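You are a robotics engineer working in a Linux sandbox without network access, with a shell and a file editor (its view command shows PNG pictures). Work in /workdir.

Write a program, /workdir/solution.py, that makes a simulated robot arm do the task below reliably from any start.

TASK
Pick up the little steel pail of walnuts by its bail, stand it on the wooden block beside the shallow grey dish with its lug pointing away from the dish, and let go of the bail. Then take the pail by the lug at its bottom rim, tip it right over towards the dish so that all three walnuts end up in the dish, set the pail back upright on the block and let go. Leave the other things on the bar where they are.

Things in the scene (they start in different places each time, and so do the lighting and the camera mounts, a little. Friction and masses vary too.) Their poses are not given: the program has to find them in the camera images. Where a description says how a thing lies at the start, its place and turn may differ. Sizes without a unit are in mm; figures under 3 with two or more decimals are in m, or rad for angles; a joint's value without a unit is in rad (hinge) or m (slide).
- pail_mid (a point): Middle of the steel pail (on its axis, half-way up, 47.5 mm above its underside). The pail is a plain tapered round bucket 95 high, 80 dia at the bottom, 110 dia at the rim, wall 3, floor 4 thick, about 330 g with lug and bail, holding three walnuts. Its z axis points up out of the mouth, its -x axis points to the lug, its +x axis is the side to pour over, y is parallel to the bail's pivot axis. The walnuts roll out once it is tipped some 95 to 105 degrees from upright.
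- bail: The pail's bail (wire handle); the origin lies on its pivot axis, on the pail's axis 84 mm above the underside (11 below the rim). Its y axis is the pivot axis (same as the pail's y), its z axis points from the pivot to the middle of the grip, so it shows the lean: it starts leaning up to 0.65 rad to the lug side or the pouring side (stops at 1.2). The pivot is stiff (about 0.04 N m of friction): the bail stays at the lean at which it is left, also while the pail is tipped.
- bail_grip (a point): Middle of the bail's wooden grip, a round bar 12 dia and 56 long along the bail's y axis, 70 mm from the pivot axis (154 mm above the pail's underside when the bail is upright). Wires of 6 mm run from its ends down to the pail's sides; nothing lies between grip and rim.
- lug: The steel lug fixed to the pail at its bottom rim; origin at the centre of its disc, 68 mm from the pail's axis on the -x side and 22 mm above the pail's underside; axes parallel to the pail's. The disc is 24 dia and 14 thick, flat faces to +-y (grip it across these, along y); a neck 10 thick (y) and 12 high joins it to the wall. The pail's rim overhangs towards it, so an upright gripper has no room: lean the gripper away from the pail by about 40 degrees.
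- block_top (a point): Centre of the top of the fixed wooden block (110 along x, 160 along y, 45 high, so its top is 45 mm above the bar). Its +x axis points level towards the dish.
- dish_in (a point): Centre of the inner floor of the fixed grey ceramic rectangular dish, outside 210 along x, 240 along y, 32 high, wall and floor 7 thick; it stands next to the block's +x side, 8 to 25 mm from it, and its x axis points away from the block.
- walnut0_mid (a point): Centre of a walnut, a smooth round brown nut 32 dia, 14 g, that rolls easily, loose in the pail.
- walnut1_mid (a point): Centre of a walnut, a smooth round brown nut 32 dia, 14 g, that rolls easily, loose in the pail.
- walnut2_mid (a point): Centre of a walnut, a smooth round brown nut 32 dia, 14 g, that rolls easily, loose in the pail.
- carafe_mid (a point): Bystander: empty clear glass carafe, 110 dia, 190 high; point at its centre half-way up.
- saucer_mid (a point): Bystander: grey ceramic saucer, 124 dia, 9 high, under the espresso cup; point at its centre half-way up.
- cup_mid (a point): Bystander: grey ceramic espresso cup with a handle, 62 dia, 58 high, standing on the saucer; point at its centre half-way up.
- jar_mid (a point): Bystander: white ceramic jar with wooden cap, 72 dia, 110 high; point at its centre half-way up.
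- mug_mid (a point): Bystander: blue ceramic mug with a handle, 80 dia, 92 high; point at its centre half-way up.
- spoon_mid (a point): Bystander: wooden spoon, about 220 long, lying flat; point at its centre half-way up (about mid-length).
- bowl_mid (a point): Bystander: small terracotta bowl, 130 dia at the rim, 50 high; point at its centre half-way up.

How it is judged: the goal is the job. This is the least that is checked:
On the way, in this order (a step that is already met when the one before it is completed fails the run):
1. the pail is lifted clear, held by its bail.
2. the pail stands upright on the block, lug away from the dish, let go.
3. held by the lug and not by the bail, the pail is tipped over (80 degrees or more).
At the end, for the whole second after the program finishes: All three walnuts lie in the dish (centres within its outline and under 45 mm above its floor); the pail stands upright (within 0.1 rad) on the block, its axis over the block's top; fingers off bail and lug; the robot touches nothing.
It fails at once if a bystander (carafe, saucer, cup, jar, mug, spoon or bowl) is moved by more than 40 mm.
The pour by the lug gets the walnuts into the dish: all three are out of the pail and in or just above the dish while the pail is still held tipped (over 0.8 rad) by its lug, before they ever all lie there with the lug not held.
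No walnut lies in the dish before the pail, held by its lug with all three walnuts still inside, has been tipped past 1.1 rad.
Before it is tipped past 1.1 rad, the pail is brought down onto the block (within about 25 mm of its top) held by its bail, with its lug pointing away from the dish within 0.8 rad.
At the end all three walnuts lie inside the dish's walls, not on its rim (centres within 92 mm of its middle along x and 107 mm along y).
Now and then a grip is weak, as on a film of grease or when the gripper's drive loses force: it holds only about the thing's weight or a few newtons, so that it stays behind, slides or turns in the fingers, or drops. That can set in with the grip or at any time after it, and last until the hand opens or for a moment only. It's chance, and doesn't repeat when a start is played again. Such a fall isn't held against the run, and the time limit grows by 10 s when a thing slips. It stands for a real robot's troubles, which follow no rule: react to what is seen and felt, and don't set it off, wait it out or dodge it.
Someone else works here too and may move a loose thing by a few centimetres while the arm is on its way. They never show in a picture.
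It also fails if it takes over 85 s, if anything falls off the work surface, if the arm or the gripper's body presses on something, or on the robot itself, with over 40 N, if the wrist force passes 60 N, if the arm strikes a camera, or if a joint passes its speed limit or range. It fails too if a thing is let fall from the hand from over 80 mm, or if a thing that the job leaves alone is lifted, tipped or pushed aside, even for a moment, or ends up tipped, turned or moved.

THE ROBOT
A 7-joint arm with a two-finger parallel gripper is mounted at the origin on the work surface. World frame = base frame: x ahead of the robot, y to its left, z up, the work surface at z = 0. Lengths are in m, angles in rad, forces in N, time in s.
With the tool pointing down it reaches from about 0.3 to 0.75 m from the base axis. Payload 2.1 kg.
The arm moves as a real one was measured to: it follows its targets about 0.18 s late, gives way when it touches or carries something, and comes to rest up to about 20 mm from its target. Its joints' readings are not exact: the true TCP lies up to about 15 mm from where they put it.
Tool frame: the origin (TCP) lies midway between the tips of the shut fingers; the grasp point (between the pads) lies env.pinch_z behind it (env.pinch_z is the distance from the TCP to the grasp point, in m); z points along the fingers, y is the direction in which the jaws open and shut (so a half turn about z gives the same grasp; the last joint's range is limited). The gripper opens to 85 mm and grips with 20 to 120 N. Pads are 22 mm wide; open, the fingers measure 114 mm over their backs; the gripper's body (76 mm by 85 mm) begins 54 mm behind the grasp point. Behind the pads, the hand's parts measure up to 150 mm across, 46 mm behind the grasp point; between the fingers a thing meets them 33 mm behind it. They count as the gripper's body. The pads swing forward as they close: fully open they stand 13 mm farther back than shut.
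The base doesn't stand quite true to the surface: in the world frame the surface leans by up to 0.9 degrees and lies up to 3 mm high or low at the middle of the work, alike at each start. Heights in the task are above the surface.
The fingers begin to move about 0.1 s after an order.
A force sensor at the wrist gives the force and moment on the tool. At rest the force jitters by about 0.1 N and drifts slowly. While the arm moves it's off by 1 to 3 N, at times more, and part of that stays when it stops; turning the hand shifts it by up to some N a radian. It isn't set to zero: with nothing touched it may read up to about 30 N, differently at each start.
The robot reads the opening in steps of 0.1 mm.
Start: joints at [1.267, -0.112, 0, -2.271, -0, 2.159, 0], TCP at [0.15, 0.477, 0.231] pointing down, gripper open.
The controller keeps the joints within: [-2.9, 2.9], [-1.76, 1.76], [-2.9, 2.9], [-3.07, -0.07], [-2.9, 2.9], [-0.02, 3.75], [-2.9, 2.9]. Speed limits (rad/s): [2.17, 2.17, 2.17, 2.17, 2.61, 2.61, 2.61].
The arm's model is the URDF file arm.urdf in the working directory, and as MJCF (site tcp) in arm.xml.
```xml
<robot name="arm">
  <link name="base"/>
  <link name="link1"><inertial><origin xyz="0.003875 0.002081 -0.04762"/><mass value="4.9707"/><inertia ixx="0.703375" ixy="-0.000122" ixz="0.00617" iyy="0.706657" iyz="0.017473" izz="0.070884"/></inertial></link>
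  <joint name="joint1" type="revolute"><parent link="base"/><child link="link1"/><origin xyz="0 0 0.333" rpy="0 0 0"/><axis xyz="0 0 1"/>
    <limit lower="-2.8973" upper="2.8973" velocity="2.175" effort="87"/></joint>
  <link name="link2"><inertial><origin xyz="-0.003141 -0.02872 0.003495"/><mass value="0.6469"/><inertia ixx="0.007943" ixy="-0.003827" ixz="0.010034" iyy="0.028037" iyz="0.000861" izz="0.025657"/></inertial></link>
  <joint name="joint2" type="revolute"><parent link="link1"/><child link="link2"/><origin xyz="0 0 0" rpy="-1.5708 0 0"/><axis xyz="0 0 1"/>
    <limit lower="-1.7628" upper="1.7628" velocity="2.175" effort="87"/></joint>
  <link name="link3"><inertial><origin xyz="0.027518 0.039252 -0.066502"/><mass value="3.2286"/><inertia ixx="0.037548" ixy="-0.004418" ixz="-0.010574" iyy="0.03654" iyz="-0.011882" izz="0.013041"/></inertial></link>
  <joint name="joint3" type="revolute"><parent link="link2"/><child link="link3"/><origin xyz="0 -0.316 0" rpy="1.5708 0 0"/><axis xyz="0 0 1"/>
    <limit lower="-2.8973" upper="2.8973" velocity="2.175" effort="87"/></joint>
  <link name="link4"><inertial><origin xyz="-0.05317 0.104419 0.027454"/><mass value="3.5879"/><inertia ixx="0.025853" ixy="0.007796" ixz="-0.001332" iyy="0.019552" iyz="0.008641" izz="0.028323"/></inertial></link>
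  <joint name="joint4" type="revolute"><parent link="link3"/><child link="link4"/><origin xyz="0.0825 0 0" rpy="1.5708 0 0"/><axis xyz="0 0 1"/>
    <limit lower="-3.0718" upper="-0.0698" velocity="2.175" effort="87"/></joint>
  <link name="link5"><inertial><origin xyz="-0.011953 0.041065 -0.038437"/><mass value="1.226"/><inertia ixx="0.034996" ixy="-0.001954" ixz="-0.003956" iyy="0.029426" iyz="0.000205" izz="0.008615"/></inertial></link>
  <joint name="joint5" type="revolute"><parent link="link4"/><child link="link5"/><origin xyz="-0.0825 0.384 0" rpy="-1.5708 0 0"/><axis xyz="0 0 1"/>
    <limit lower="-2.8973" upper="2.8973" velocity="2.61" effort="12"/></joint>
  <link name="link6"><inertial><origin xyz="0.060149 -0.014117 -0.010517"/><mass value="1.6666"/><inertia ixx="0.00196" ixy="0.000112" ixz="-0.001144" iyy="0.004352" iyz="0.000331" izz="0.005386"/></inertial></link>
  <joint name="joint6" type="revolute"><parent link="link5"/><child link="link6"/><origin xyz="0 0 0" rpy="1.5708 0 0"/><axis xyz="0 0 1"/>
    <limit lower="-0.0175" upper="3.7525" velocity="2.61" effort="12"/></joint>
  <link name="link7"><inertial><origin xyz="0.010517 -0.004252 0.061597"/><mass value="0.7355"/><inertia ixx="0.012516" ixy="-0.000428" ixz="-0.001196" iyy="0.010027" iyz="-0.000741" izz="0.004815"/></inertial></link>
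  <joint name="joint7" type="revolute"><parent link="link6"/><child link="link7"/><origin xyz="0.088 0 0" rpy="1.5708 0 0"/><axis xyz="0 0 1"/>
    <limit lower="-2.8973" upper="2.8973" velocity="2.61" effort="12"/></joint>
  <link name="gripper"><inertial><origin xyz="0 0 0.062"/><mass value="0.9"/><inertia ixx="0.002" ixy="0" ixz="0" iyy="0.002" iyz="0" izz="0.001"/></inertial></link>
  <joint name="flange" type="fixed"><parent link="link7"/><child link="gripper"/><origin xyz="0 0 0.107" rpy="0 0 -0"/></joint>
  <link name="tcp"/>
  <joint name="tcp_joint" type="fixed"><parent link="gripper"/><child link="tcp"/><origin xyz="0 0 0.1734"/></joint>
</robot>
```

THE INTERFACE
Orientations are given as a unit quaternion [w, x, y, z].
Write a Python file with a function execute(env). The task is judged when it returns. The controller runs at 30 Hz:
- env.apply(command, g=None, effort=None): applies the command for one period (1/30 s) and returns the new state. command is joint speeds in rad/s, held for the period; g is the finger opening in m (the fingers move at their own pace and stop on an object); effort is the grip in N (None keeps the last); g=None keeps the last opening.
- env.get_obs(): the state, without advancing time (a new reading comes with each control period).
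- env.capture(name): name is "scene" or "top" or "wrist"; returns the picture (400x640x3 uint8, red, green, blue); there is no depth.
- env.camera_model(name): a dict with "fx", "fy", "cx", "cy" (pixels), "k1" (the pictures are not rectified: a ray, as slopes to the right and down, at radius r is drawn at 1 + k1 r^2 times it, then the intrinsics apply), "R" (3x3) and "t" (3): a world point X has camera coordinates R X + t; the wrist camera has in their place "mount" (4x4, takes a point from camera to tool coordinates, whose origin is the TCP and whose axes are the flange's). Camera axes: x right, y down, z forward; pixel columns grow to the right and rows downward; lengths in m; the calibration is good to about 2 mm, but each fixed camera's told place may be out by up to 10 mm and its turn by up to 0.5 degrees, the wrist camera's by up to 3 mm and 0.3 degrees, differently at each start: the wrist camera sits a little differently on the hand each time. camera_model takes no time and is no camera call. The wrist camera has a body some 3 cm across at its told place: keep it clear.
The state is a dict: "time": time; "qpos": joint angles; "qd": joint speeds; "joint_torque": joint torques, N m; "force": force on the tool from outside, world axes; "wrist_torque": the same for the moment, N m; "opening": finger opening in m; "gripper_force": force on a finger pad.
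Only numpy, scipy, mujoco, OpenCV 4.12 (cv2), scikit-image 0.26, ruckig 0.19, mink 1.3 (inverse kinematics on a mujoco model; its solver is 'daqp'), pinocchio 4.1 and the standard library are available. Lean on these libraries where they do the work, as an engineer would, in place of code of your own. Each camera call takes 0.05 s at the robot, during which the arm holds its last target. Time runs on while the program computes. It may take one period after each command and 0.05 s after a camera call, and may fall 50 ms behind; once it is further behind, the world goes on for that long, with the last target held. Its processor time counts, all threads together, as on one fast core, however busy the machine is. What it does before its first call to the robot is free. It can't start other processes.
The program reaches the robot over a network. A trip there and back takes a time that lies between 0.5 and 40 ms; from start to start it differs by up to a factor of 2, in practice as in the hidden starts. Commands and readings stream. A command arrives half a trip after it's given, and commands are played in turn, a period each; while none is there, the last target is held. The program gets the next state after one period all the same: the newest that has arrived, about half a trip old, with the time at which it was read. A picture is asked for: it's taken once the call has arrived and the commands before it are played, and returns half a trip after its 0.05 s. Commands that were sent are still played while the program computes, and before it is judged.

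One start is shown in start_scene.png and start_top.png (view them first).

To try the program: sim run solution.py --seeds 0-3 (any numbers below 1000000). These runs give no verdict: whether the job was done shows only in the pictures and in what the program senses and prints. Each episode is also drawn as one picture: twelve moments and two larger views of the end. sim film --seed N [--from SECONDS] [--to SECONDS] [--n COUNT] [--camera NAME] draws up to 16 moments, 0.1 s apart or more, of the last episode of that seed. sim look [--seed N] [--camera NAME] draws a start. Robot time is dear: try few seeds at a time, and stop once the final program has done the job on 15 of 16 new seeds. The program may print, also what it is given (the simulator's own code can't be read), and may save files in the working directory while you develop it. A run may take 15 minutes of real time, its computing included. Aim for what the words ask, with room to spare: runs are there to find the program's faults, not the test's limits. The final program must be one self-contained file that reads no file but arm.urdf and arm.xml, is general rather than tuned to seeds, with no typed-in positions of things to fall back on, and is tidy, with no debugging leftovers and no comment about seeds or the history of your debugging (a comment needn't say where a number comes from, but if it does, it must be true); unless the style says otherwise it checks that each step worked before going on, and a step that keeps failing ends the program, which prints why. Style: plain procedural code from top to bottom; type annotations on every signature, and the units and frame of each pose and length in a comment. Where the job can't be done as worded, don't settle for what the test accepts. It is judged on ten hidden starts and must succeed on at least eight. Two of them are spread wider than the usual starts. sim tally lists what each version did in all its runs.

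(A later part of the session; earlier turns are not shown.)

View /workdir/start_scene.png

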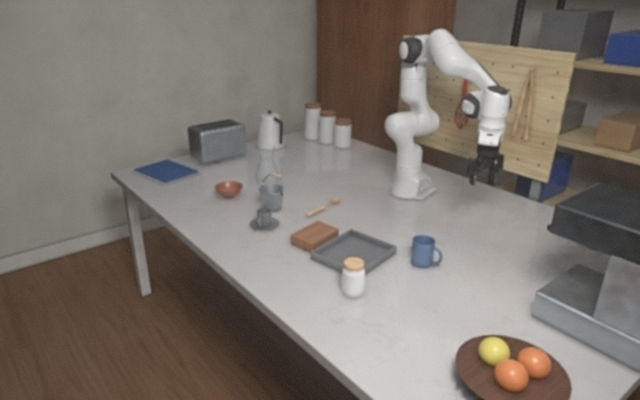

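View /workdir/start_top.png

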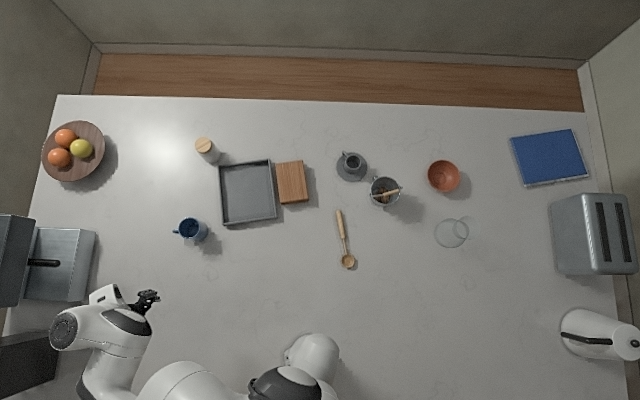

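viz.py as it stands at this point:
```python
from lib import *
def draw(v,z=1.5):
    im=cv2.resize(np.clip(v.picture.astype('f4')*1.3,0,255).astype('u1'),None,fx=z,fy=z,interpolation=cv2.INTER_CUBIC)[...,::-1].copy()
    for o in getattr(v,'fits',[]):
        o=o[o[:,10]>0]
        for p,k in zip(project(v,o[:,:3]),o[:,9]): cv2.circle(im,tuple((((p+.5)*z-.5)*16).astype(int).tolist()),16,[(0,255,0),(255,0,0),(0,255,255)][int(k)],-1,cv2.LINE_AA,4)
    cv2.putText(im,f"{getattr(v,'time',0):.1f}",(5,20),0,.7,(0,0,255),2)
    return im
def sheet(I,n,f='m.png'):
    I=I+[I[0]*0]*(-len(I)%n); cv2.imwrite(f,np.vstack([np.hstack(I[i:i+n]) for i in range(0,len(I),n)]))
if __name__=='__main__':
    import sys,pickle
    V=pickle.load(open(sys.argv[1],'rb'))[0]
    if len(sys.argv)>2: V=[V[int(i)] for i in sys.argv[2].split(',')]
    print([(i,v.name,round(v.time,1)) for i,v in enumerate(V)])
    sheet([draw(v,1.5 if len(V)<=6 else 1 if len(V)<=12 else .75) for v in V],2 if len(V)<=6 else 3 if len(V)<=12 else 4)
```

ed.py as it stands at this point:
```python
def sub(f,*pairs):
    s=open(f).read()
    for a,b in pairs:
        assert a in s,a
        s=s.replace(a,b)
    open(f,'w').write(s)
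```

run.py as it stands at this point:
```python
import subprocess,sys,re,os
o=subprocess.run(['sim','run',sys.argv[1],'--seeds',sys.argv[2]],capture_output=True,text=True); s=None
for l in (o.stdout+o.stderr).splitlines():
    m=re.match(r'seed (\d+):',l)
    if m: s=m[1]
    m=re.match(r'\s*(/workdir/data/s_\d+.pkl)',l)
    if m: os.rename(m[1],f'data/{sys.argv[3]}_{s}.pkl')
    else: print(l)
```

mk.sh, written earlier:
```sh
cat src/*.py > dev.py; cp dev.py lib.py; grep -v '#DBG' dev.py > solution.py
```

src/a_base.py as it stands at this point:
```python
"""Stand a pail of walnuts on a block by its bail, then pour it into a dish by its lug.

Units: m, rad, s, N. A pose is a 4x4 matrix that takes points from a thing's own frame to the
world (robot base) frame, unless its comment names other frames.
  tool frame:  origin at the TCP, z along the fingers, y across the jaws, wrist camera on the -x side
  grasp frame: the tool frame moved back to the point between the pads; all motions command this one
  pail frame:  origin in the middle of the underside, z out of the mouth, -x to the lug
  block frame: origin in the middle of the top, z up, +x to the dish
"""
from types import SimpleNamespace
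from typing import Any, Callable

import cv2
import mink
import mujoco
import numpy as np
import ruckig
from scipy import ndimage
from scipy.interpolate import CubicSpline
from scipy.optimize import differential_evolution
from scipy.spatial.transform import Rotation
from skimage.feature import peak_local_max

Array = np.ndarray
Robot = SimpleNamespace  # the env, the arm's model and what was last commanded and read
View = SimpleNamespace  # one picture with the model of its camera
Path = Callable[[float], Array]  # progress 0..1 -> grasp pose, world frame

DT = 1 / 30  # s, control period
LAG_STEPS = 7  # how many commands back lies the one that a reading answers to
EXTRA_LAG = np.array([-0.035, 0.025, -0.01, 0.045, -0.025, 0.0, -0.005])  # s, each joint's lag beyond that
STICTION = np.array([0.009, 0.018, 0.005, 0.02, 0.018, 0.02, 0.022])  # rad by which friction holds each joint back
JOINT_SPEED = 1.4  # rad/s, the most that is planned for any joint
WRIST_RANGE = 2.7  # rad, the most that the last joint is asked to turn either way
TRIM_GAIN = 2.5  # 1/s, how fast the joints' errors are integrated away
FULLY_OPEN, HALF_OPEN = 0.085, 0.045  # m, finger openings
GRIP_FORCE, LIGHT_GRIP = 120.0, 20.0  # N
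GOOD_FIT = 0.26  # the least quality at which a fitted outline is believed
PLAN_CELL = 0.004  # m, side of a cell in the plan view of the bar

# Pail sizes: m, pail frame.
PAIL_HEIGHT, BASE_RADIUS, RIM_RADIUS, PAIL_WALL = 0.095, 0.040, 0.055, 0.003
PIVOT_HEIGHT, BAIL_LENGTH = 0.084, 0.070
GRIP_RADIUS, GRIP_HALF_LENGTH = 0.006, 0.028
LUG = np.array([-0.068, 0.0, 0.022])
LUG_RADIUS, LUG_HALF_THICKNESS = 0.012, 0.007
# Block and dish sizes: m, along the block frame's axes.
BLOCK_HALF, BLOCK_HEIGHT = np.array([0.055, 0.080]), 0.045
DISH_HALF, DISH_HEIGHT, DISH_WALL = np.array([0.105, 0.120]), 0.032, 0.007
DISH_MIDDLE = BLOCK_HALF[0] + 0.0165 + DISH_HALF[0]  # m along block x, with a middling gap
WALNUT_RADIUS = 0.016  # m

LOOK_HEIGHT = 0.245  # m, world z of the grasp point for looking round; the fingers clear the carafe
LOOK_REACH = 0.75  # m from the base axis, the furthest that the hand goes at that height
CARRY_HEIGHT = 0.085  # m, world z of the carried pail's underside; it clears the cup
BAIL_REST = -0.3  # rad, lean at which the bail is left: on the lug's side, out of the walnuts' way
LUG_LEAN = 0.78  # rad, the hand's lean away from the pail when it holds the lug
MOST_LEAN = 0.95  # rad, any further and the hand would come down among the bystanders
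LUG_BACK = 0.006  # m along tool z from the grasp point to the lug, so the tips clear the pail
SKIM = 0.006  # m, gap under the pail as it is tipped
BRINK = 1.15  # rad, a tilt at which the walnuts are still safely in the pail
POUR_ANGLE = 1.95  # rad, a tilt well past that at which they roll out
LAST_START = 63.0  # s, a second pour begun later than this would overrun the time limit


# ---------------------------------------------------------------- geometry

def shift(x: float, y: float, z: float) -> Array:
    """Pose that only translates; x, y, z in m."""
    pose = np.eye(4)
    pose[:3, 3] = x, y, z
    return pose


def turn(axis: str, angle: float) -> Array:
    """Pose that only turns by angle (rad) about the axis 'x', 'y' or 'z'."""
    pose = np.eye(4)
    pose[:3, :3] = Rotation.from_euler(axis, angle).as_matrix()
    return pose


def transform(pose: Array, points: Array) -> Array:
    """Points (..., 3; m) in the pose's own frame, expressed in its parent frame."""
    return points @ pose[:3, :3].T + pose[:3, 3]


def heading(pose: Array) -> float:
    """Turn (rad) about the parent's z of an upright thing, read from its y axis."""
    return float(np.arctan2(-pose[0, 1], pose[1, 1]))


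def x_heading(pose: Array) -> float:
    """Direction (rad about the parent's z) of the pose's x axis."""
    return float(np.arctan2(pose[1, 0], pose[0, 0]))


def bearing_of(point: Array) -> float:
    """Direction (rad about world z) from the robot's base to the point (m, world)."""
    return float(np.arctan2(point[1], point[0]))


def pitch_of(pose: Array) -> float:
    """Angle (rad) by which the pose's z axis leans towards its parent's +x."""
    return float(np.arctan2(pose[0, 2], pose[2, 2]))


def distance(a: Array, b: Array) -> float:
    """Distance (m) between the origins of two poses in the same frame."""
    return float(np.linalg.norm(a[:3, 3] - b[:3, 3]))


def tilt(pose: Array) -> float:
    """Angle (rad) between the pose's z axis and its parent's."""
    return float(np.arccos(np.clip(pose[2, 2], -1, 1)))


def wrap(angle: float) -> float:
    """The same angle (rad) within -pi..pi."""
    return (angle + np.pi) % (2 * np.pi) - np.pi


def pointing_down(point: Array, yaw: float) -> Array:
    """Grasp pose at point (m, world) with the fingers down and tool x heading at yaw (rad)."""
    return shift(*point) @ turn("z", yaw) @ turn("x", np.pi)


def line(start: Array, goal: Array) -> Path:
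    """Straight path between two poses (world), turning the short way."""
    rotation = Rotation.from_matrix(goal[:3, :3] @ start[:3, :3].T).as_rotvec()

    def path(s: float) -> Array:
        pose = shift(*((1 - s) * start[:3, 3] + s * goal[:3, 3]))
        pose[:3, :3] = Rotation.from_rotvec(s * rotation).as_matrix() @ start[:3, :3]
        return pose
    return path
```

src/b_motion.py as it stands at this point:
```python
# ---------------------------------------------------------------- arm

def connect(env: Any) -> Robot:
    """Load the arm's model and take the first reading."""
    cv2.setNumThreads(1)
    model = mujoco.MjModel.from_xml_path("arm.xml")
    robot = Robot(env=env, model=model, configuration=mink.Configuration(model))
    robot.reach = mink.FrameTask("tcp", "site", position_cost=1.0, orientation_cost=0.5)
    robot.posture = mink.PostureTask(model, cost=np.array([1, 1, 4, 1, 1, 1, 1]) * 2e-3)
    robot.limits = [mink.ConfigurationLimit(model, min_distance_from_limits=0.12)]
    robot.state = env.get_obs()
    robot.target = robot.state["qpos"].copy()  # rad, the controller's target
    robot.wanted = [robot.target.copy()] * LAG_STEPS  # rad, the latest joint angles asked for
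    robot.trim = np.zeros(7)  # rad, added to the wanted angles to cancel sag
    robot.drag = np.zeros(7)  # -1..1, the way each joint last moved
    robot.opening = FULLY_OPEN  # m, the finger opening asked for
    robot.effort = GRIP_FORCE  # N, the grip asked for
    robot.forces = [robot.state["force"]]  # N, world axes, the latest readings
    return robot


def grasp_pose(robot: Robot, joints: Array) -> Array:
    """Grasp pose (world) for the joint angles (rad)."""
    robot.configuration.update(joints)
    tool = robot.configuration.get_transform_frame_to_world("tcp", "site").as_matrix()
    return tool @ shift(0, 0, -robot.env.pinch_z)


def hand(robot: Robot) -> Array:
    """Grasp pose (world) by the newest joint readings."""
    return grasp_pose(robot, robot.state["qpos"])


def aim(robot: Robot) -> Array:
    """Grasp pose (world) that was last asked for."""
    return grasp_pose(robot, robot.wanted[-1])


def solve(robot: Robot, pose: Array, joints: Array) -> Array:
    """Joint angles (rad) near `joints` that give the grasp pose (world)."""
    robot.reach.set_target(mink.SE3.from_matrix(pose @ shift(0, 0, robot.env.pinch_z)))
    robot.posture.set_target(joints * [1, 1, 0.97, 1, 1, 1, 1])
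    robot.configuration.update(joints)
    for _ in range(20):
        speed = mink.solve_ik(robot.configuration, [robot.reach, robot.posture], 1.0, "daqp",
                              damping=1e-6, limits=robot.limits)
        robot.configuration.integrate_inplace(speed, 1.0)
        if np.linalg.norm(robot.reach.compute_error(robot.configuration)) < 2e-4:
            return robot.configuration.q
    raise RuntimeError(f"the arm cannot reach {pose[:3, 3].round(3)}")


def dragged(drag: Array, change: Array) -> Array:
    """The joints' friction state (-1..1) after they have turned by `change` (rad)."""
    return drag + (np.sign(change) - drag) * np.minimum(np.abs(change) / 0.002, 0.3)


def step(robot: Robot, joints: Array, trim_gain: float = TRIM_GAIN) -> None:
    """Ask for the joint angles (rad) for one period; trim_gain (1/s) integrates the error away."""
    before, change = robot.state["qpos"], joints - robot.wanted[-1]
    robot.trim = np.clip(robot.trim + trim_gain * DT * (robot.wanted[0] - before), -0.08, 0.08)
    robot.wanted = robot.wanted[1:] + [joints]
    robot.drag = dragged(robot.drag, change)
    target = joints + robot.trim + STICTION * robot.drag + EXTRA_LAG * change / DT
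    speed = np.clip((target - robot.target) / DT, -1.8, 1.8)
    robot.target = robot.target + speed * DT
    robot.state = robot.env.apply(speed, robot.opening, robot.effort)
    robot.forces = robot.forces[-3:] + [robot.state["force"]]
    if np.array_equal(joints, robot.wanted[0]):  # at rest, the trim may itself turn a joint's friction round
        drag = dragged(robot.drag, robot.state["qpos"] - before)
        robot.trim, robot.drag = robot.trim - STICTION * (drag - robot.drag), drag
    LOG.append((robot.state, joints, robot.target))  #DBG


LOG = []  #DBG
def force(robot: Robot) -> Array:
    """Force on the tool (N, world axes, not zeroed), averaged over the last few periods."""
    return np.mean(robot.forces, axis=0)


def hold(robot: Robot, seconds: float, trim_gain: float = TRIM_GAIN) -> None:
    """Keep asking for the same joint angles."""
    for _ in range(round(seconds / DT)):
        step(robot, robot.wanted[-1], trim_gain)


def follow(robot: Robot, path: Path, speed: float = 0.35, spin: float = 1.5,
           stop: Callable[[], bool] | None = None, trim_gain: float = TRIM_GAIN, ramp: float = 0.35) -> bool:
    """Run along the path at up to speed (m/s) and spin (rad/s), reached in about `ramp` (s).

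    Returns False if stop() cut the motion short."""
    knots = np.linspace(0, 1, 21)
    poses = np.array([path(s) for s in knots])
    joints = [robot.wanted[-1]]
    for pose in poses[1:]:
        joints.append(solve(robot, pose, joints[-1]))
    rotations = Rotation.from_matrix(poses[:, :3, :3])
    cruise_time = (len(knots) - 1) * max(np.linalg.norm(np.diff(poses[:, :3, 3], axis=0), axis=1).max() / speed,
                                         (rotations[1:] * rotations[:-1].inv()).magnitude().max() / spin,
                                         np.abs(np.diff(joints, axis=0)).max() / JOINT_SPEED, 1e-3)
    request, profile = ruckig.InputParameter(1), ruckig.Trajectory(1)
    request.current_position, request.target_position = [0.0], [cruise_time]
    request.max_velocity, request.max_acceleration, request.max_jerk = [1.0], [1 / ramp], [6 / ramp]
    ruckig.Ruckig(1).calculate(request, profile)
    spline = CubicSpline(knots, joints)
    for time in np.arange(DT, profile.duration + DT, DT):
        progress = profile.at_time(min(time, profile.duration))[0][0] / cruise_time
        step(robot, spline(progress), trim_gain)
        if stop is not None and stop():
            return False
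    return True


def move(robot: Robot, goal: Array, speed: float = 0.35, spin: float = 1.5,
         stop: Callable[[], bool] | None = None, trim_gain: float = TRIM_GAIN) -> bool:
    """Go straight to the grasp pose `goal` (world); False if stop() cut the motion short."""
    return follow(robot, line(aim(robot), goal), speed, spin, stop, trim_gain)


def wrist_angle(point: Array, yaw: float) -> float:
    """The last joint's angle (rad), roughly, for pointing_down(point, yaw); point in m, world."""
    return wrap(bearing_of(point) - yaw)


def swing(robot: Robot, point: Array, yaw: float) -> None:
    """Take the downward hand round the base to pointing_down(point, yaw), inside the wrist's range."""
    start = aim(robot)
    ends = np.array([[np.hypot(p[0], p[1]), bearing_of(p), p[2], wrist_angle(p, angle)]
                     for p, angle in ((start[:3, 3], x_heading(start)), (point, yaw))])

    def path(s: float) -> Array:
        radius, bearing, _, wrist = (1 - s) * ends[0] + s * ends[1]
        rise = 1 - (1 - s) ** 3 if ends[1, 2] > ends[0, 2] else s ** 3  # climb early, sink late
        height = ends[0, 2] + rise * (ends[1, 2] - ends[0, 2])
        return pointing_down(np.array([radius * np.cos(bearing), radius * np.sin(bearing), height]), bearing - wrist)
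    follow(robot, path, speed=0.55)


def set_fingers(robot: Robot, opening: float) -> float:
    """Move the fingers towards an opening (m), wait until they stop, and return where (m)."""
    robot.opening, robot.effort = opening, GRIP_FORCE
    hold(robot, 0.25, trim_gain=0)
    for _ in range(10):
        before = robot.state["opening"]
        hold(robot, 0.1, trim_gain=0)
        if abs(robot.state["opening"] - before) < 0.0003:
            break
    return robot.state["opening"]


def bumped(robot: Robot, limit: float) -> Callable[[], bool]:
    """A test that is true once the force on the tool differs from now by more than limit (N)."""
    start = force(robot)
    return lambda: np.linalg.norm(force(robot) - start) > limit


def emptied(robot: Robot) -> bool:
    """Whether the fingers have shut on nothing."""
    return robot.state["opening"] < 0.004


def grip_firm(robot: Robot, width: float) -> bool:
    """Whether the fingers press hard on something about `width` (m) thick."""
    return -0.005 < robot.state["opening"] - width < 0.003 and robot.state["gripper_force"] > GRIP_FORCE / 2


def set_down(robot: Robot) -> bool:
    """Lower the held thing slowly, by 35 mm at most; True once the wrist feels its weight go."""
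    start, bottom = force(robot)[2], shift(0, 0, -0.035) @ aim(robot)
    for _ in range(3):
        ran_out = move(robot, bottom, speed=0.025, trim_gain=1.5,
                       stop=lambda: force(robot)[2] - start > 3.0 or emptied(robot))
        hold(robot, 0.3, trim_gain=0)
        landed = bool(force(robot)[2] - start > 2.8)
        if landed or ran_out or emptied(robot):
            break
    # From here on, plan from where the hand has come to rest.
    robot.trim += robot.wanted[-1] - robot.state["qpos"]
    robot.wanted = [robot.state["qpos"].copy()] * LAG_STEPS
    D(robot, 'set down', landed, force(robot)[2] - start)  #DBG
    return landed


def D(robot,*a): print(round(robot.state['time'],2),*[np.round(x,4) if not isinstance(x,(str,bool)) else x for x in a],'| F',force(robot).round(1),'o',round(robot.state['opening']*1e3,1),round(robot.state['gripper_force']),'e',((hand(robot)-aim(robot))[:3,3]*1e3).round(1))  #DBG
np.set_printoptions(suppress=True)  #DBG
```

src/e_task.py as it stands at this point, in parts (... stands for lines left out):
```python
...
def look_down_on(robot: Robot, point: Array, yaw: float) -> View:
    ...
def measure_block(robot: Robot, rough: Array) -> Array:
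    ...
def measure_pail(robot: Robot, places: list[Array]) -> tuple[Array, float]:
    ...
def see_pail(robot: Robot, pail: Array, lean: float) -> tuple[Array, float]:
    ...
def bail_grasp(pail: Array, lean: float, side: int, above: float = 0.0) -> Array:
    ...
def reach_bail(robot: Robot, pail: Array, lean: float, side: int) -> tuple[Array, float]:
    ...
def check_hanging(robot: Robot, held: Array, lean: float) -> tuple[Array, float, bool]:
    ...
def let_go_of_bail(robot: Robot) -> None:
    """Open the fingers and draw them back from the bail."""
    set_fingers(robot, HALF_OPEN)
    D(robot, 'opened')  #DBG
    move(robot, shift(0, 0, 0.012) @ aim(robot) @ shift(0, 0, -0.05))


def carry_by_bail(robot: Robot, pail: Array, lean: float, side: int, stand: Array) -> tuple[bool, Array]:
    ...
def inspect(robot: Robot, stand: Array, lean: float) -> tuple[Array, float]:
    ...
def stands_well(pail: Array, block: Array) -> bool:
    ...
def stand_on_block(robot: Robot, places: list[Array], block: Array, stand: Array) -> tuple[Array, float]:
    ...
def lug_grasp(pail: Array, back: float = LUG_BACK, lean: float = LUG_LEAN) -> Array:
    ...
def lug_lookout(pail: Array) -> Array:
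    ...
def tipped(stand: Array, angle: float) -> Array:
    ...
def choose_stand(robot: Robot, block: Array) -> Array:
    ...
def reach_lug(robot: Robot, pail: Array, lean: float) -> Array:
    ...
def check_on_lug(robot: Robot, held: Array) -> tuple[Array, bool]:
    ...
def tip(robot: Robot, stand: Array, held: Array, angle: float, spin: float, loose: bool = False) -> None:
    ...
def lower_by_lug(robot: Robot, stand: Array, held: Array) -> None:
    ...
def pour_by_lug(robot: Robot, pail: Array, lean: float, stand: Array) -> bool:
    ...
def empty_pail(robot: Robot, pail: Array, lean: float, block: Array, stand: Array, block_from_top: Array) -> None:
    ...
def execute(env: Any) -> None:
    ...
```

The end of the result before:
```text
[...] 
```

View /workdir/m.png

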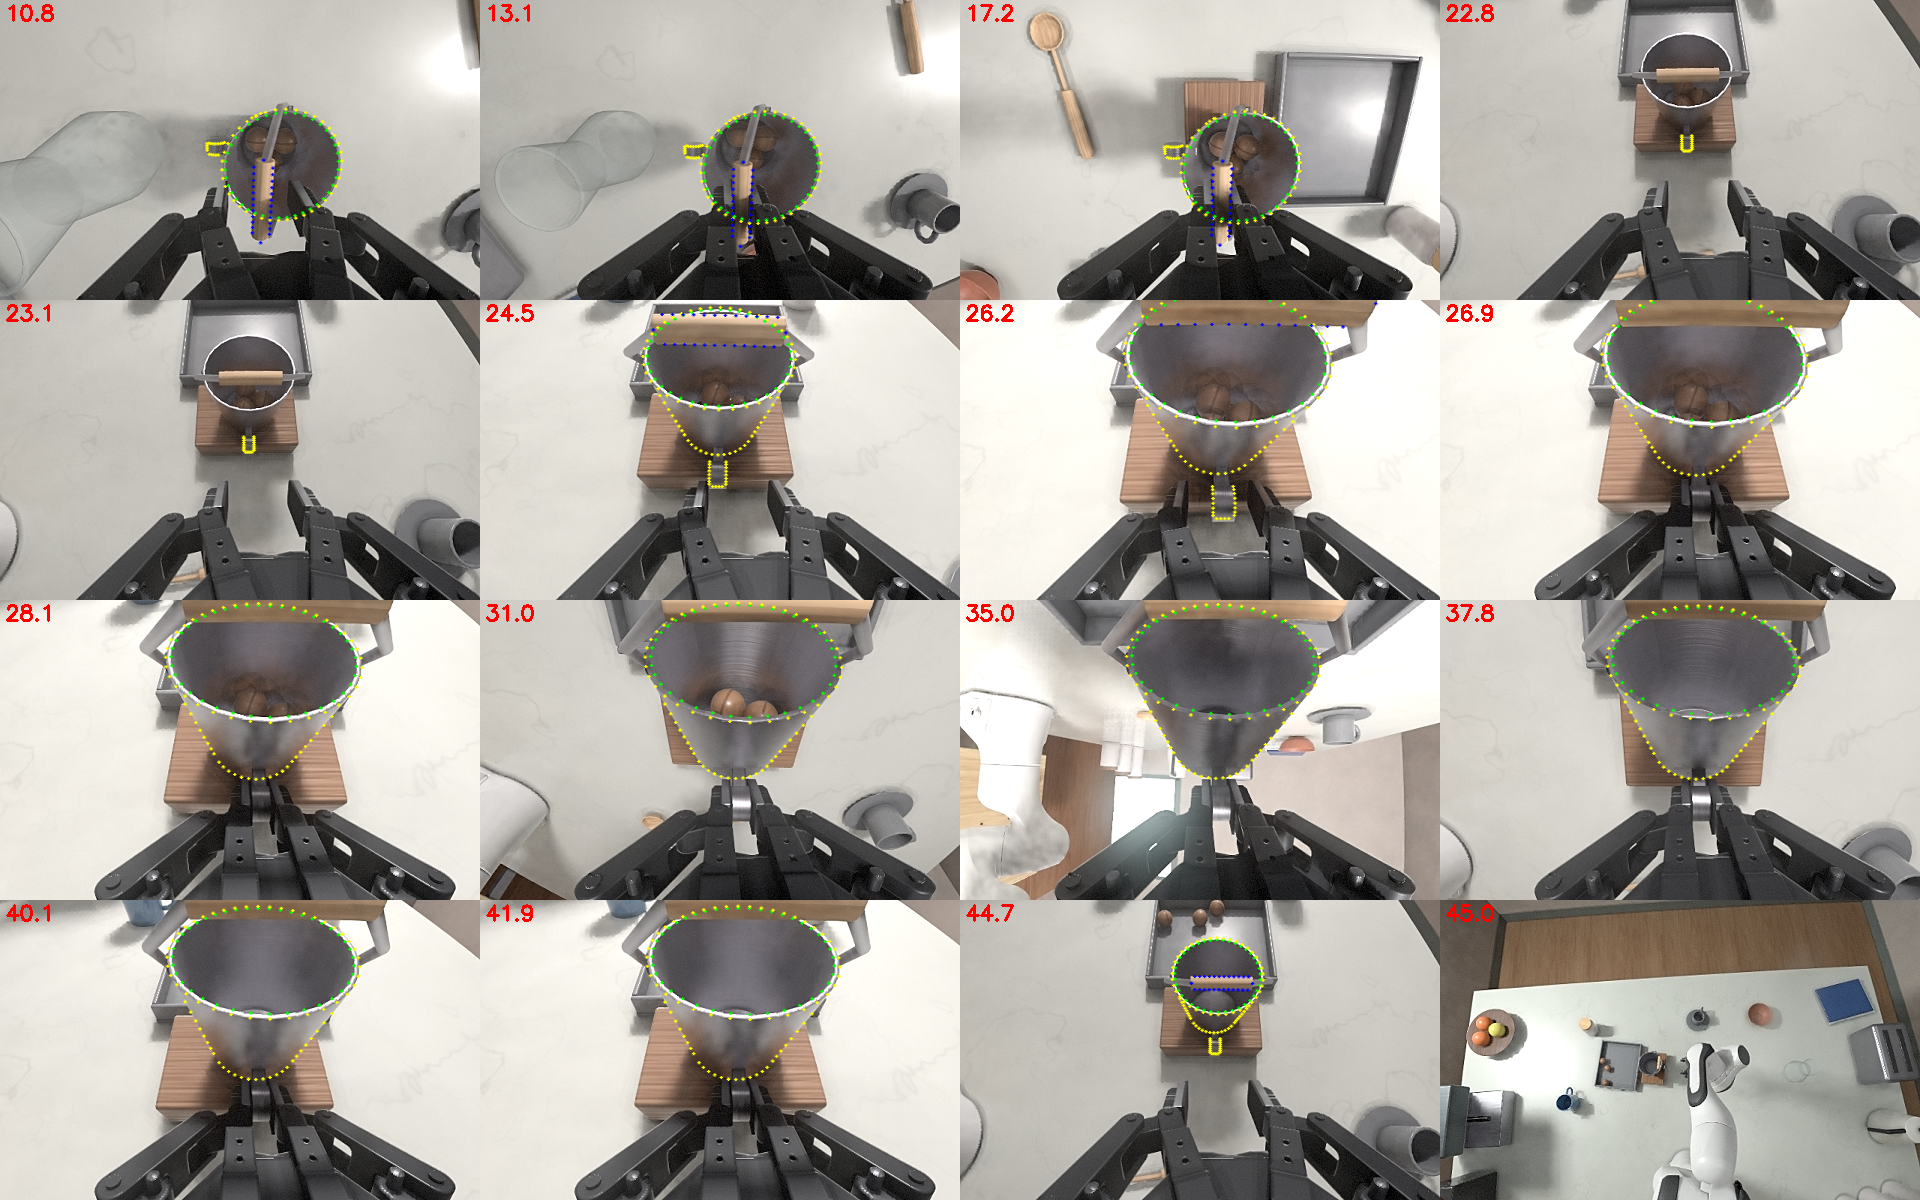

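```bash
cd /workdir; f=$(sim film --seed 522 --from 19.2 --to 22.2 --n 16 --camera wrist | grep -o '/workdir.*png'); cp $f m.png
```

View /workdir/m.png

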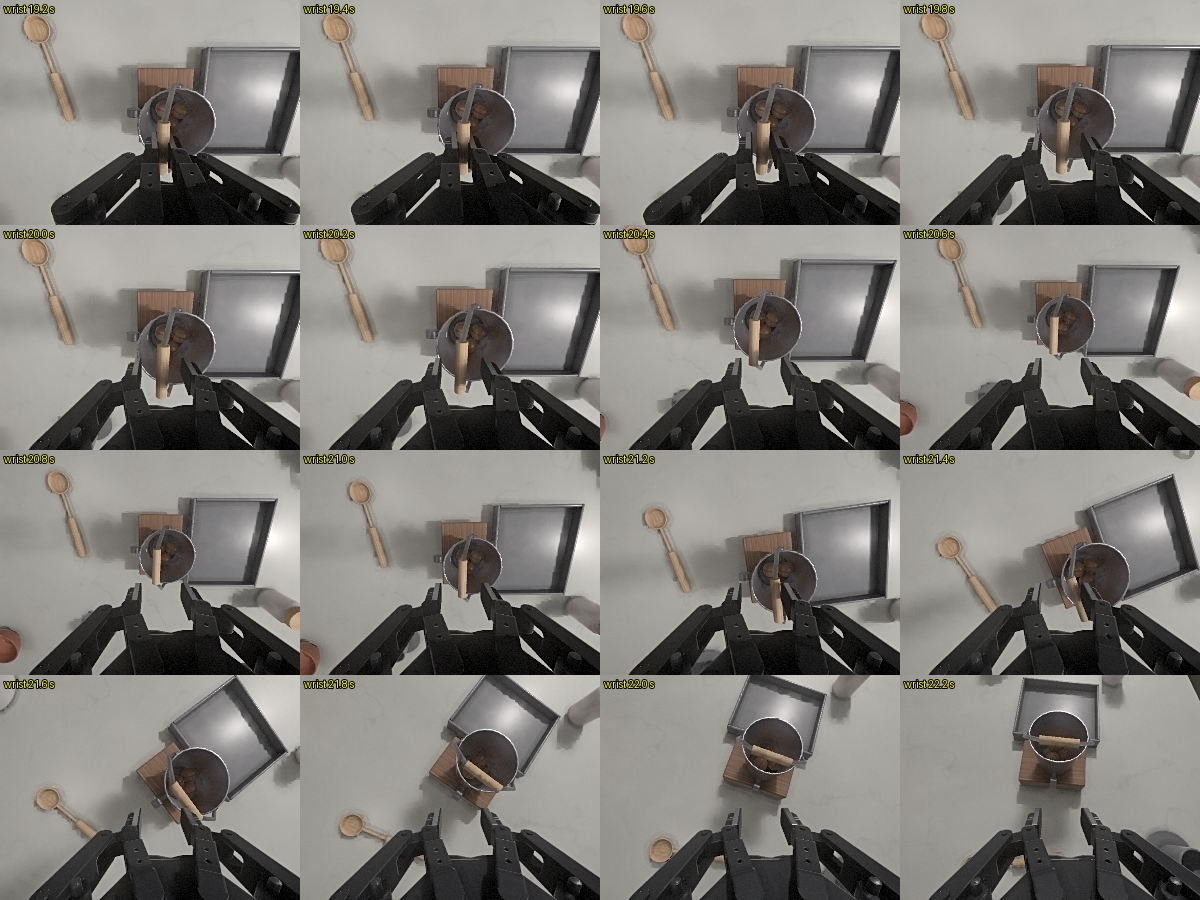

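```bash
cd /workdir; cat > t8.py <<'E'
from viz import *
import pickle,sys
np.set_printoptions(precision=2,suppress=True,linewidth=200)
for s in sys.argv[1:]:
    L=pickle.load(open(f'data/r_{s}.pkl','rb'))[1]
    class Env:
        pinch_z=.0187
        def get_obs(s): return L[0][0]
    r=connect(Env()); T=np.array([l[0]['time'] for l in L])[6:]
    H=np.array([grasp_pose(r,l[0]['qpos'])[:3,3] for l in L])[6:]*1e3; W=np.array([grasp_pose(r,l[1])[:3,3] for l in L])[:-6]*1e3; G=np.array([grasp_pose(r,l[2])[:3,3] for l in L])[:-6]*1e3
    e=(H-W)[:,2]; k=(e==ndimage.minimum_filter(e,25))&(e<-7)
    print(s,[(round(float(t),1),int(w),int(x)) for t,w,x in zip(T[k],W[k,2],e[k])])
    if s=='522':
        for k in np.where((T>20)&(T<22))[0][::3]: print(round(T[k],2),W[k].round(),(H-W)[k].round(),(G-W)[k].round())
E
python t8.py 522 508 515 525 6 7 8 9
```

```text
522 [(7.1, 244, -8), (9.8, 205, -22), (14.0, 231, -21), (17.9, 203, -9), (21.3, 244, -33)]
20.03 [483. 109. 194.] [ 2.  0. -0.] [ 9. -1.  0.]
20.13 [483. 109. 194.] [ 2.  0. -0.] [ 9. -1.  0.]
20.23 [483. 109. 194.] [7. 1. 5.] [ 9. -1.  6.]
20.33 [483. 109. 198.] [16.  3. 15.] [17.  1. 26.]
20.43 [483. 109. 211.] [21.  4. 22.] [20.  2. 36.]
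20.53 [483. 109. 228.] [20.  4. 26.] [17.  2. 37.]
20.63 [482. 109. 245.] [15.  3. 24.] [12.  1. 32.]
20.73 [482. 109. 254.] [ 8.  2. 21.] [ 5. -0. 23.]
20.83 [482. 109. 256.] [ 4.  1. 16.] [-1. -2. 14.]
20.93 [482. 109. 256.] [-1. -2.  8.] [-4. -3.  7.]
21.03 [482. 107. 255.] [-8. -4. -4.] [-8. -5. -5.]
21.13 [481. 103. 253.] [-15.  -5. -19.] [-16.  -6. -22.]
21.23 [480.  95. 249.] [-21.  -3. -30.] [-23.  -5. -32.]
21.33 [478.  84. 245.] [-21.  -1. -33.] [-24.  -3. -33.]
21.43 [475.  72. 239.] [-18.   1. -31.] [-21.  -1. -29.]
21.53 [473.  60. 234.] [-13.   0. -25.] [-17.   1. -21.]
21.63 [471.  48. 229.] [ -7.  -1. -17.] [-12.   1. -14.]
21.73 [469.  35. 223.] [ -2.  -2. -10.] [-8.  1. -7.]
21.83 [466.  23. 218.] [ 2. -4. -4.] [-2. -0. -1.]
21.93 [464.  11. 213.] [ 5. -5.  1.] [ 3. -3.  3.]
508 [(6.0, 244, -11), (9.2, 230, -9), (10.3, 215, -13), (14.6, 225, -13), (17.6, 206, -12), (23.1, 236, -17), (25.6, 149, -11), (27.1, 92, -11), (30.9, 88, -7), (41.2, 84, -7), (45.4, 138, -16)]
515 [(2.9, 244, -12), (8.4, 243, -10), (10.0, 205, -24), (14.1, 232, -19), (16.0, 224, -11), (17.3, 209, -9), (22.2, 245, -26), (24.7, 153, -14), (28.8, 83, -8), (45.4, 201, -7)]
525 [(4.2, 244, -18), (9.2, 244, -14), (12.4, 230, -12), (13.6, 212, -10), (17.8, 230, -25), (20.4, 205, -10), (25.6, 236, -29), (29.5, 91, -9), (32.0, 80, -9), (47.8, 139, -16)]
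6 [(7.9, 243, -10), (9.5, 205, -20), (13.6, 231, -16), (18.2, 209, -10), (21.7, 261, -25), (29.2, 228, -8), (30.7, 206, -10), (35.6, 240, -26), (38.3, 101, -10), (39.4, 91, -16), (42.1, 83, -7), (58.0, 143, -16)]
7 [(7.8, 244, -16), (10.5, 208, -24), (14.8, 222, -15), (18.2, 199, -11), (21.7, 243, -26), (22.6, 203, -13), (24.1, 157, -15), (25.7, 89, -19), (28.3, 84, -7), (29.5, 90, -8), (43.8, 135, -14)]
8 [(5.5, 244, -7), (8.0, 241, -9), (9.4, 208, -13), (13.7, 222, -11), (16.6, 197, -10), (20.2, 243, -19), (22.7, 139, -12), (24.6, 72, -13), (27.1, 82, -11)]
9 [(5.2, 244, -8), (7.5, 244, -19), (10.4, 208, -19), (14.7, 226, -12), (17.8, 202, -10), (23.3, 230, -20), (25.7, 126, -11), (27.2, 83, -23), (29.9, 82, -9), (45.5, 141, -7)]
```

```bash
cd /workdir; cat > t9.py <<'E'
from lib import *
import pickle
from scipy.optimize import least_squares
from scipy.signal import savgol_filter as sg
np.set_printoptions(precision=3,suppress=True,linewidth=200)
m=mujoco.MjModel.from_xml_path('arm.xml'); d=mujoco.MjData(m)
X={k:[] for k in 'e v a s J Jt M w'.split()}
for s in (0,1,6,7,8,9,508,515,522,525):
    L=pickle.load(open(f'data/r_{s}.pkl','rb'))[1]
    t=np.array([l[0]['time'] for l in L]); q=np.array([l[0]['qpos'] for l in L]); T=np.array([l[2] for l in L]); v=np.array([l[0]['qd'] for l in L]); a=sg(v,5,2,deriv=1,delta=DT,axis=0); g=np.array([l[0]['gripper_force'] for l in L])
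    dr=np.zeros(7)
    for k in range(8,len(L)-3):
        c=q[k]-q[k-1]; dr=dr+(np.sign(c)-dr)*np.minimum(abs(c)/.0005,1)
        if abs(t[k+2]-t[k-6]-8*DT)>.02 or g[k]>1 or abs(v[k]).max()<.05 or k%2: continue
        d.qpos[:]=q[k]; mujoco.mj_forward(m,d); J=np.zeros((6,7)); mujoco.mj_jacSite(m,d,J[:3],J[3:],0); Jf=np.zeros((6,7)); mujoco.mj_jacBody(m,d,Jf[:3],Jf[3:],m.body('gripper').id)
        Ma=np.zeros(7); mujoco.mj_mulM(m,d,Ma,a[k].copy())
        for n,x in zip('e v a s J Jt M'.split(),(T[k-6:k+1][::-1]-q[k],v[k],a[k],dr,Jf,J,Ma)): X[n].append(x)
X={k:np.array(v) for k,v in X.items()}; print(len(X['e']))
mv=lambda A,x:np.einsum('nij,nj->ni',A,x)
def res(p,dl):
    J=X['J']+p[26]*(X['Jt']-X['J']); JT=J.transpose(0,2,1)
    K=np.diag(p[:7])+JT@(np.repeat(p[7:9],3)[:,None]*J)
    tau=p[9:16]*X['s']+p[16:23]*X['v']+X['M']
    r=X['e'][:,dl]-np.linalg.solve(K,tau[...,None])[...,0]-p[23]*X['v']-p[24]*X['a']
    return np.c_[mv(X['Jt'][:,:3],r),r*.25]*1e3
p0=np.r_[40,30,50,25,35,25,10,750,15,[.5]*7,[1]*7,.05,0,0,0]
for dl in (1,2,3):
    o=least_squares(lambda p:np.r_[res(p,dl).ravel(),(p[:7]/p0[:7]-1)*3],p0,x_scale=np.maximum(abs(p0),.05),loss='soft_l1',f_scale=2,max_nfev=40)
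    print(dl,o.cost,res(o.x,dl).std(0),res(o.x,dl).mean(0)[:3]); print(np.split(o.x,[7,9,16,23]))
E
python t9.py
```

```text
2051
1 39992.28656005754 [2.545 2.652 2.426 1.292 2.185 1.171 2.747 2.401 2.319 2.947] [-0.638 -0.704  2.757]
[array([43.11 , 36.196, 78.788,  7.143, 39.701, 14.675,  8.61 ]), array([406.807,   5.766]), array([0.711, 0.714, 0.51 , 0.619, 0.64 , 0.223, 0.263]), array([ 1.288,  2.957,  5.432,  1.899,  0.698, -0.255,  0.431]), array([ 0.138,  0.007, 14.416, -0.044])]
2 33541.17863450703 [2.098 2.035 1.883 1.076 1.822 1.081 2.345 2.224 2.021 2.65 ] [-0.778 -0.506  2.759]
[array([39.238, 39.764, 59.211,  8.895, 35.108, 14.114,  7.782]), array([388.855,   6.228]), array([0.606, 0.685, 0.412, 0.65 , 0.586, 0.233, 0.252]), array([ 0.863,  3.54 ,  4.075,  1.894,  0.483, -0.262,  0.354]), array([ 0.111,  0.002, -2.693, -0.057])]
3 30743.12770750216 [1.921 1.862 1.746 1.012 1.606 1.014 2.074 2.074 1.777 2.439] [-0.874 -0.345  2.765]
[array([36.731, 44.717, 49.568, 11.521, 33.154, 14.043,  7.532]), array([377.597,   6.408]), array([0.536, 0.687, 0.359, 0.701, 0.573, 0.247, 0.249]), array([ 0.691,  4.218,  3.698,  2.027,  0.327, -0.286,  0.306]), array([  0.081,  -0.002, -15.42 ,  -0.065])]
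```

```bash
cd /workdir; python - <<'E'
from ed import sub
s=open('src/a_base.py').read()
a=s.index('LAG_STEPS'); b=s.index('JOINT_SPEED')
s=s[:a]+'''# How the arm trails its targets, fitted to recordings of its motion.
LAG_STEPS = 7  # commands remembered; a reading answers to the oldest two
JOINT_STIFFNESS = np.diag([37.0, 45.0, 50.0, 11.5, 33.0, 14.0, 7.5])  # N m/rad
FLANGE_STIFFNESS = np.diag([380.0] * 3 + [6.4] * 3)  # N/m and N m/rad, world axes
JOINT_FRICTION = np.array([0.54, 0.69, 0.36, 0.70, 0.57, 0.25, 0.25])  # N m
JOINT_DAMPING = np.array([0.7, 4.2, 3.7, 2.0, 0.3, 0.0, 0.3])  # N m s/rad

'''+s[b:]
open('src/a_base.py','w').write(s)
sub('src/b_motion.py',("def step(",'''def dynamics(robot: Robot, joints: Array) -> tuple[Array, Array]:
    """The arm's compliance (7x7, rad per N m) and inertia (7x7, kg m^2) at the joint angles (rad)."""
    robot.configuration.update(joints)
    jacobian = robot.configuration.get_frame_jacobian("gripper", "body")
    stiffness = JOINT_STIFFNESS + jacobian.T @ FLANGE_STIFFNESS @ jacobian
    return np.linalg.inv(stiffness), robot.configuration.get_inertia_matrix()


def step('''),("(robot.wanted[0] - before), -0.08","error, -0.08"),
("    robot.trim = np.clip(","""    error = (robot.wanted[0] + robot.wanted[1]) / 2 - before
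    acceleration = np.clip((change - robot.wanted[-2] + robot.wanted[-3]) / (2 * DT ** 2), -5, 5)
    robot.trim = np.clip("""),
("    target = joints + robot.trim + STICTION * robot.drag + EXTRA_LAG * change / DT\n","""    compliance, inertia = dynamics(robot, joints)
    torque = JOINT_FRICTION * robot.drag + JOINT_DAMPING * change / DT + inertia @ acceleration
    target = joints + robot.trim + compliance @ torque
"""),("robot.trim - STICTION * (drag - robot.drag), drag","robot.trim - compliance @ (JOINT_FRICTION * (drag - robot.drag)), drag"))
sub('src/a_base.py',("N m/rad, world axes","N m/rad, the same about any axes"))
sub('src/e_task.py',("shift(0, 0, 0.012) @ aim(robot) @ shift(0, 0, -0.05))","shift(0, 0, 0.025) @ aim(robot) @ shift(0, 0, -0.05), speed=0.2)"))
E
sh mk.sh; python -c "
from lib import *
import pickle
class E:
    def get_obs(s): return pickle.load(open('data/r_6.pkl','rb'))[1][0][0]
r=connect(E()); print(np.diag(dynamics(r,r.wanted[0])[1]))"; F='drawn|hang \[|onlug|track|score';for s in 522 535; do python run.py dev.py $s r | grep -vE "$F" | sed 's/| F.* e /e /'; done; python t8.py 522 535
```

```text
[1.29177561 1.94934474 1.34328608 1.11997538 0.09484056 0.13277833
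 0.02690965]
seed 522: ran (46.48 s, 3.79 s of it while the program computed)
  peaks (forces smoothed over 0.04 s; joint_speed as a share of its limit): {'wrist_N': 4.98, 'joint_speed': 0.52}
  printed:
    2.47 block [0.4864 0.1292 0.04  ] 1.3842 0.4658 e [ 0.8 -9.   0.9]
    4.65 pail [ 0.468 -0.4    0.   ] [ 0.4745 -0.4103  0.0033] 1.144 -0.3365 0.5682 e [-5.8 -6.2  0.3]
    7.38 lug [0.044  0.4027] e [-6.6 -6.9 -1. ]
    10.83 at bail [ 0.0005 -0.001  -0.0021] e [-0.3  0.2 -1.6]
    11.62 shut e [-0.2 -0.  -1.5]
    13.19 hanging 0.0013 0.0259 e [-0.6  0.6  2.2]
    17.19 hanging 0.0021 0.0368 e [ 1.3 -0.6 -3.4]
    19.27 set down True 4.4076 e [0. 0. 0.]
    19.84 opened e [ 1.4  0.7 -0. ]
         lug on block 0.45664113759994507
         on block [-0.0039 -0.0018 -0.0004] -0.01
    24.62 at lug [-0.0024 -0.0007  0.0392] e [-1.6  0.8 -3.7]
    26.32 at lug [-0.002   0.0003 -0.0005] e [-0.   0.9 -1.2]
    26.88 shut e [ 1.   0.9 -0.7]
    28.24 on lug 0.0004 e [ 0.3  1.  -3.3]
    31.14 on lug 0.0005 e [ 0.7  1.4 -0.3]
    35.15 on lug 0.0023 e [0.4 0.5 0.2]
    37.81 on lug 0.0027 e [-1.8 -0.9 -0.5]
    40.22 on lug 0.003 e [ 1.2 -1.1  1.7]
    41.99 set down True 4.6321 e [0. 0. 0.]
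    42.06 on lug 0.0025 e [ 0.  0. -0.]
    42.68 opened e [ 0.6  0.9 -0.8]
    Walnuts seen in the dish: 3.
         on block [ 0.0003 -0.0055  0.    ] -0.0
    Done: the walnuts are in the dish and the pail stands on the block.
1 run
seed 535: ran (48.13 s, 3.67 s of it while the program computed)
  peaks (forces smoothed over 0.04 s; joint_speed as a share of its limit): {'wrist_N': 4.35, 'joint_speed': 0.55}
  printed:
    2.85 block [0.5467 0.0085 0.044 ] 1.6378 0.477 e [ -0.6 -10.3   0.6]
    4.53 pail [ 0.564 -0.328  0.   ] [ 0.6048 -0.3398  0.0066] 2.88 -0.1 0.5798 e [-4.8 -9.7 -0.4]
    8.32 lug [0.687  0.0384] e [ 2.1  0.6 -1.6]
    11.67 at bail [-0.0012  0.0005 -0.0047] e [ 0.3  0.4 -2.5]
    12.44 shut e [ 0.6  0.2 -2.3]
    13.99 hanging 0.0009 0.0371 e [-0.7  0.2  2.7]
    17.82 hanging 0.0012 0.0424 e [ 0.6  1.8 -1.4]
    19.98 set down True 5.088 e [0. 0. 0.]
    21.25 swung e [-0.4  0.   0.7]
    21.82 opened e [-0.1 -0.2 -2.2]
         lug on block 0.6448673009872437
         on block [ 0.0012  0.0004 -0.0051] 0.01
    26.61 at lug [-0.0041 -0.0016  0.039 ] e [-2.8  2.2 -4.6]
    28.34 at lug [-0.0013 -0.0005 -0.0046] e [-0.7  1.3 -2. ]
    28.9 shut e [-0.4  1.3 -1.8]
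    30.23 on lug 0.0008 e [ 1.7 -1.3 -0.9]
    32.92 on lug 0.0008 e [-2.5  0.2  2.9]
    36.92 on lug 0.0021 e [0.  1.  0.2]
    39.58 on lug 0.0024 e [-3.1 -2.1  0.1]
    41.83 on lug 0.0027 e [ 0.1 -0.8  0.4]
    43.51 set down True 4.6916 e [0. 0. 0.]
    43.58 on lug 0.0025 e [ 0. -0.  0.]
    44.31 opened e [-0.1  0.9 -0.5]
    Walnuts seen in the dish: 3.
         on block [ 0.0014 -0.0029 -0.0035] -0.0
    Done: the walnuts are in the dish and the pail stands on the block.
1 run
522 [(12.3, 173, -7), (23.6, 175, -7), (27.9, 79, -11), (44.4, 191, -10)]
20.01 [482. 106. 192.] [ 1.  1. -0.] [ 3. -2. -1.]
20.11 [482. 106. 192.] [2. 1. 0.] [ 2. -2.  1.]
20.21 [482. 106. 195.] [1. 1. 1.] [ 1. -3. 10.]
20.31 [482. 106. 203.] [1. 0. 2.] [-0. -3. 14.]
20.41 [482. 106. 216.] [1. 0. 3.] [-1. -2. 14.]
20.51 [482. 106. 232.] [1. 0. 1.] [-1. -2. 10.]
20.61 [482. 106. 247.] [ 1. -0. -2.] [-1. -2.  6.]
20.71 [482. 106. 259.] [ 0. -0. -5.] [-2. -2.  1.]
20.81 [482. 106. 266.] [ 0. -0. -5.] [-2. -2.  1.]
20.91 [482. 106. 267.] [-0. -0. -3.] [-2. -2.  4.]
21.01 [482. 106. 267.] [-0. -1.  0.] [-3. -2.  9.]
21.11 [482. 105. 267.] [-0. -3.  1.] [-2. -4.  9.]
21.21 [481. 102. 265.] [-0. -4.  2.] [-1. -7.  5.]
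21.31 [480.  95. 261.] [-0. -5.  3.] [-2. -7.  3.]
21.41 [478.  85. 256.] [-0. -4.  3.] [-3. -5.  2.]
21.51 [476.  73. 249.] [-0. -2.  2.] [-3. -1.  2.]
21.61 [474.  61. 242.] [-0.  0.  1.] [-3.  2.  1.]
21.71 [471.  49. 236.] [-0.  1. -1.] [-4.  2.  0.]
21.81 [469.  37. 229.] [-0.  1. -1.] [-2.  2. -1.]
21.91 [467.  25. 223.] [-1. -0. -2.] [-1.  1. -2.]
535 [(25.7, 173, -7), (29.8, 76, -9), (46.0, 194, -9)]
```

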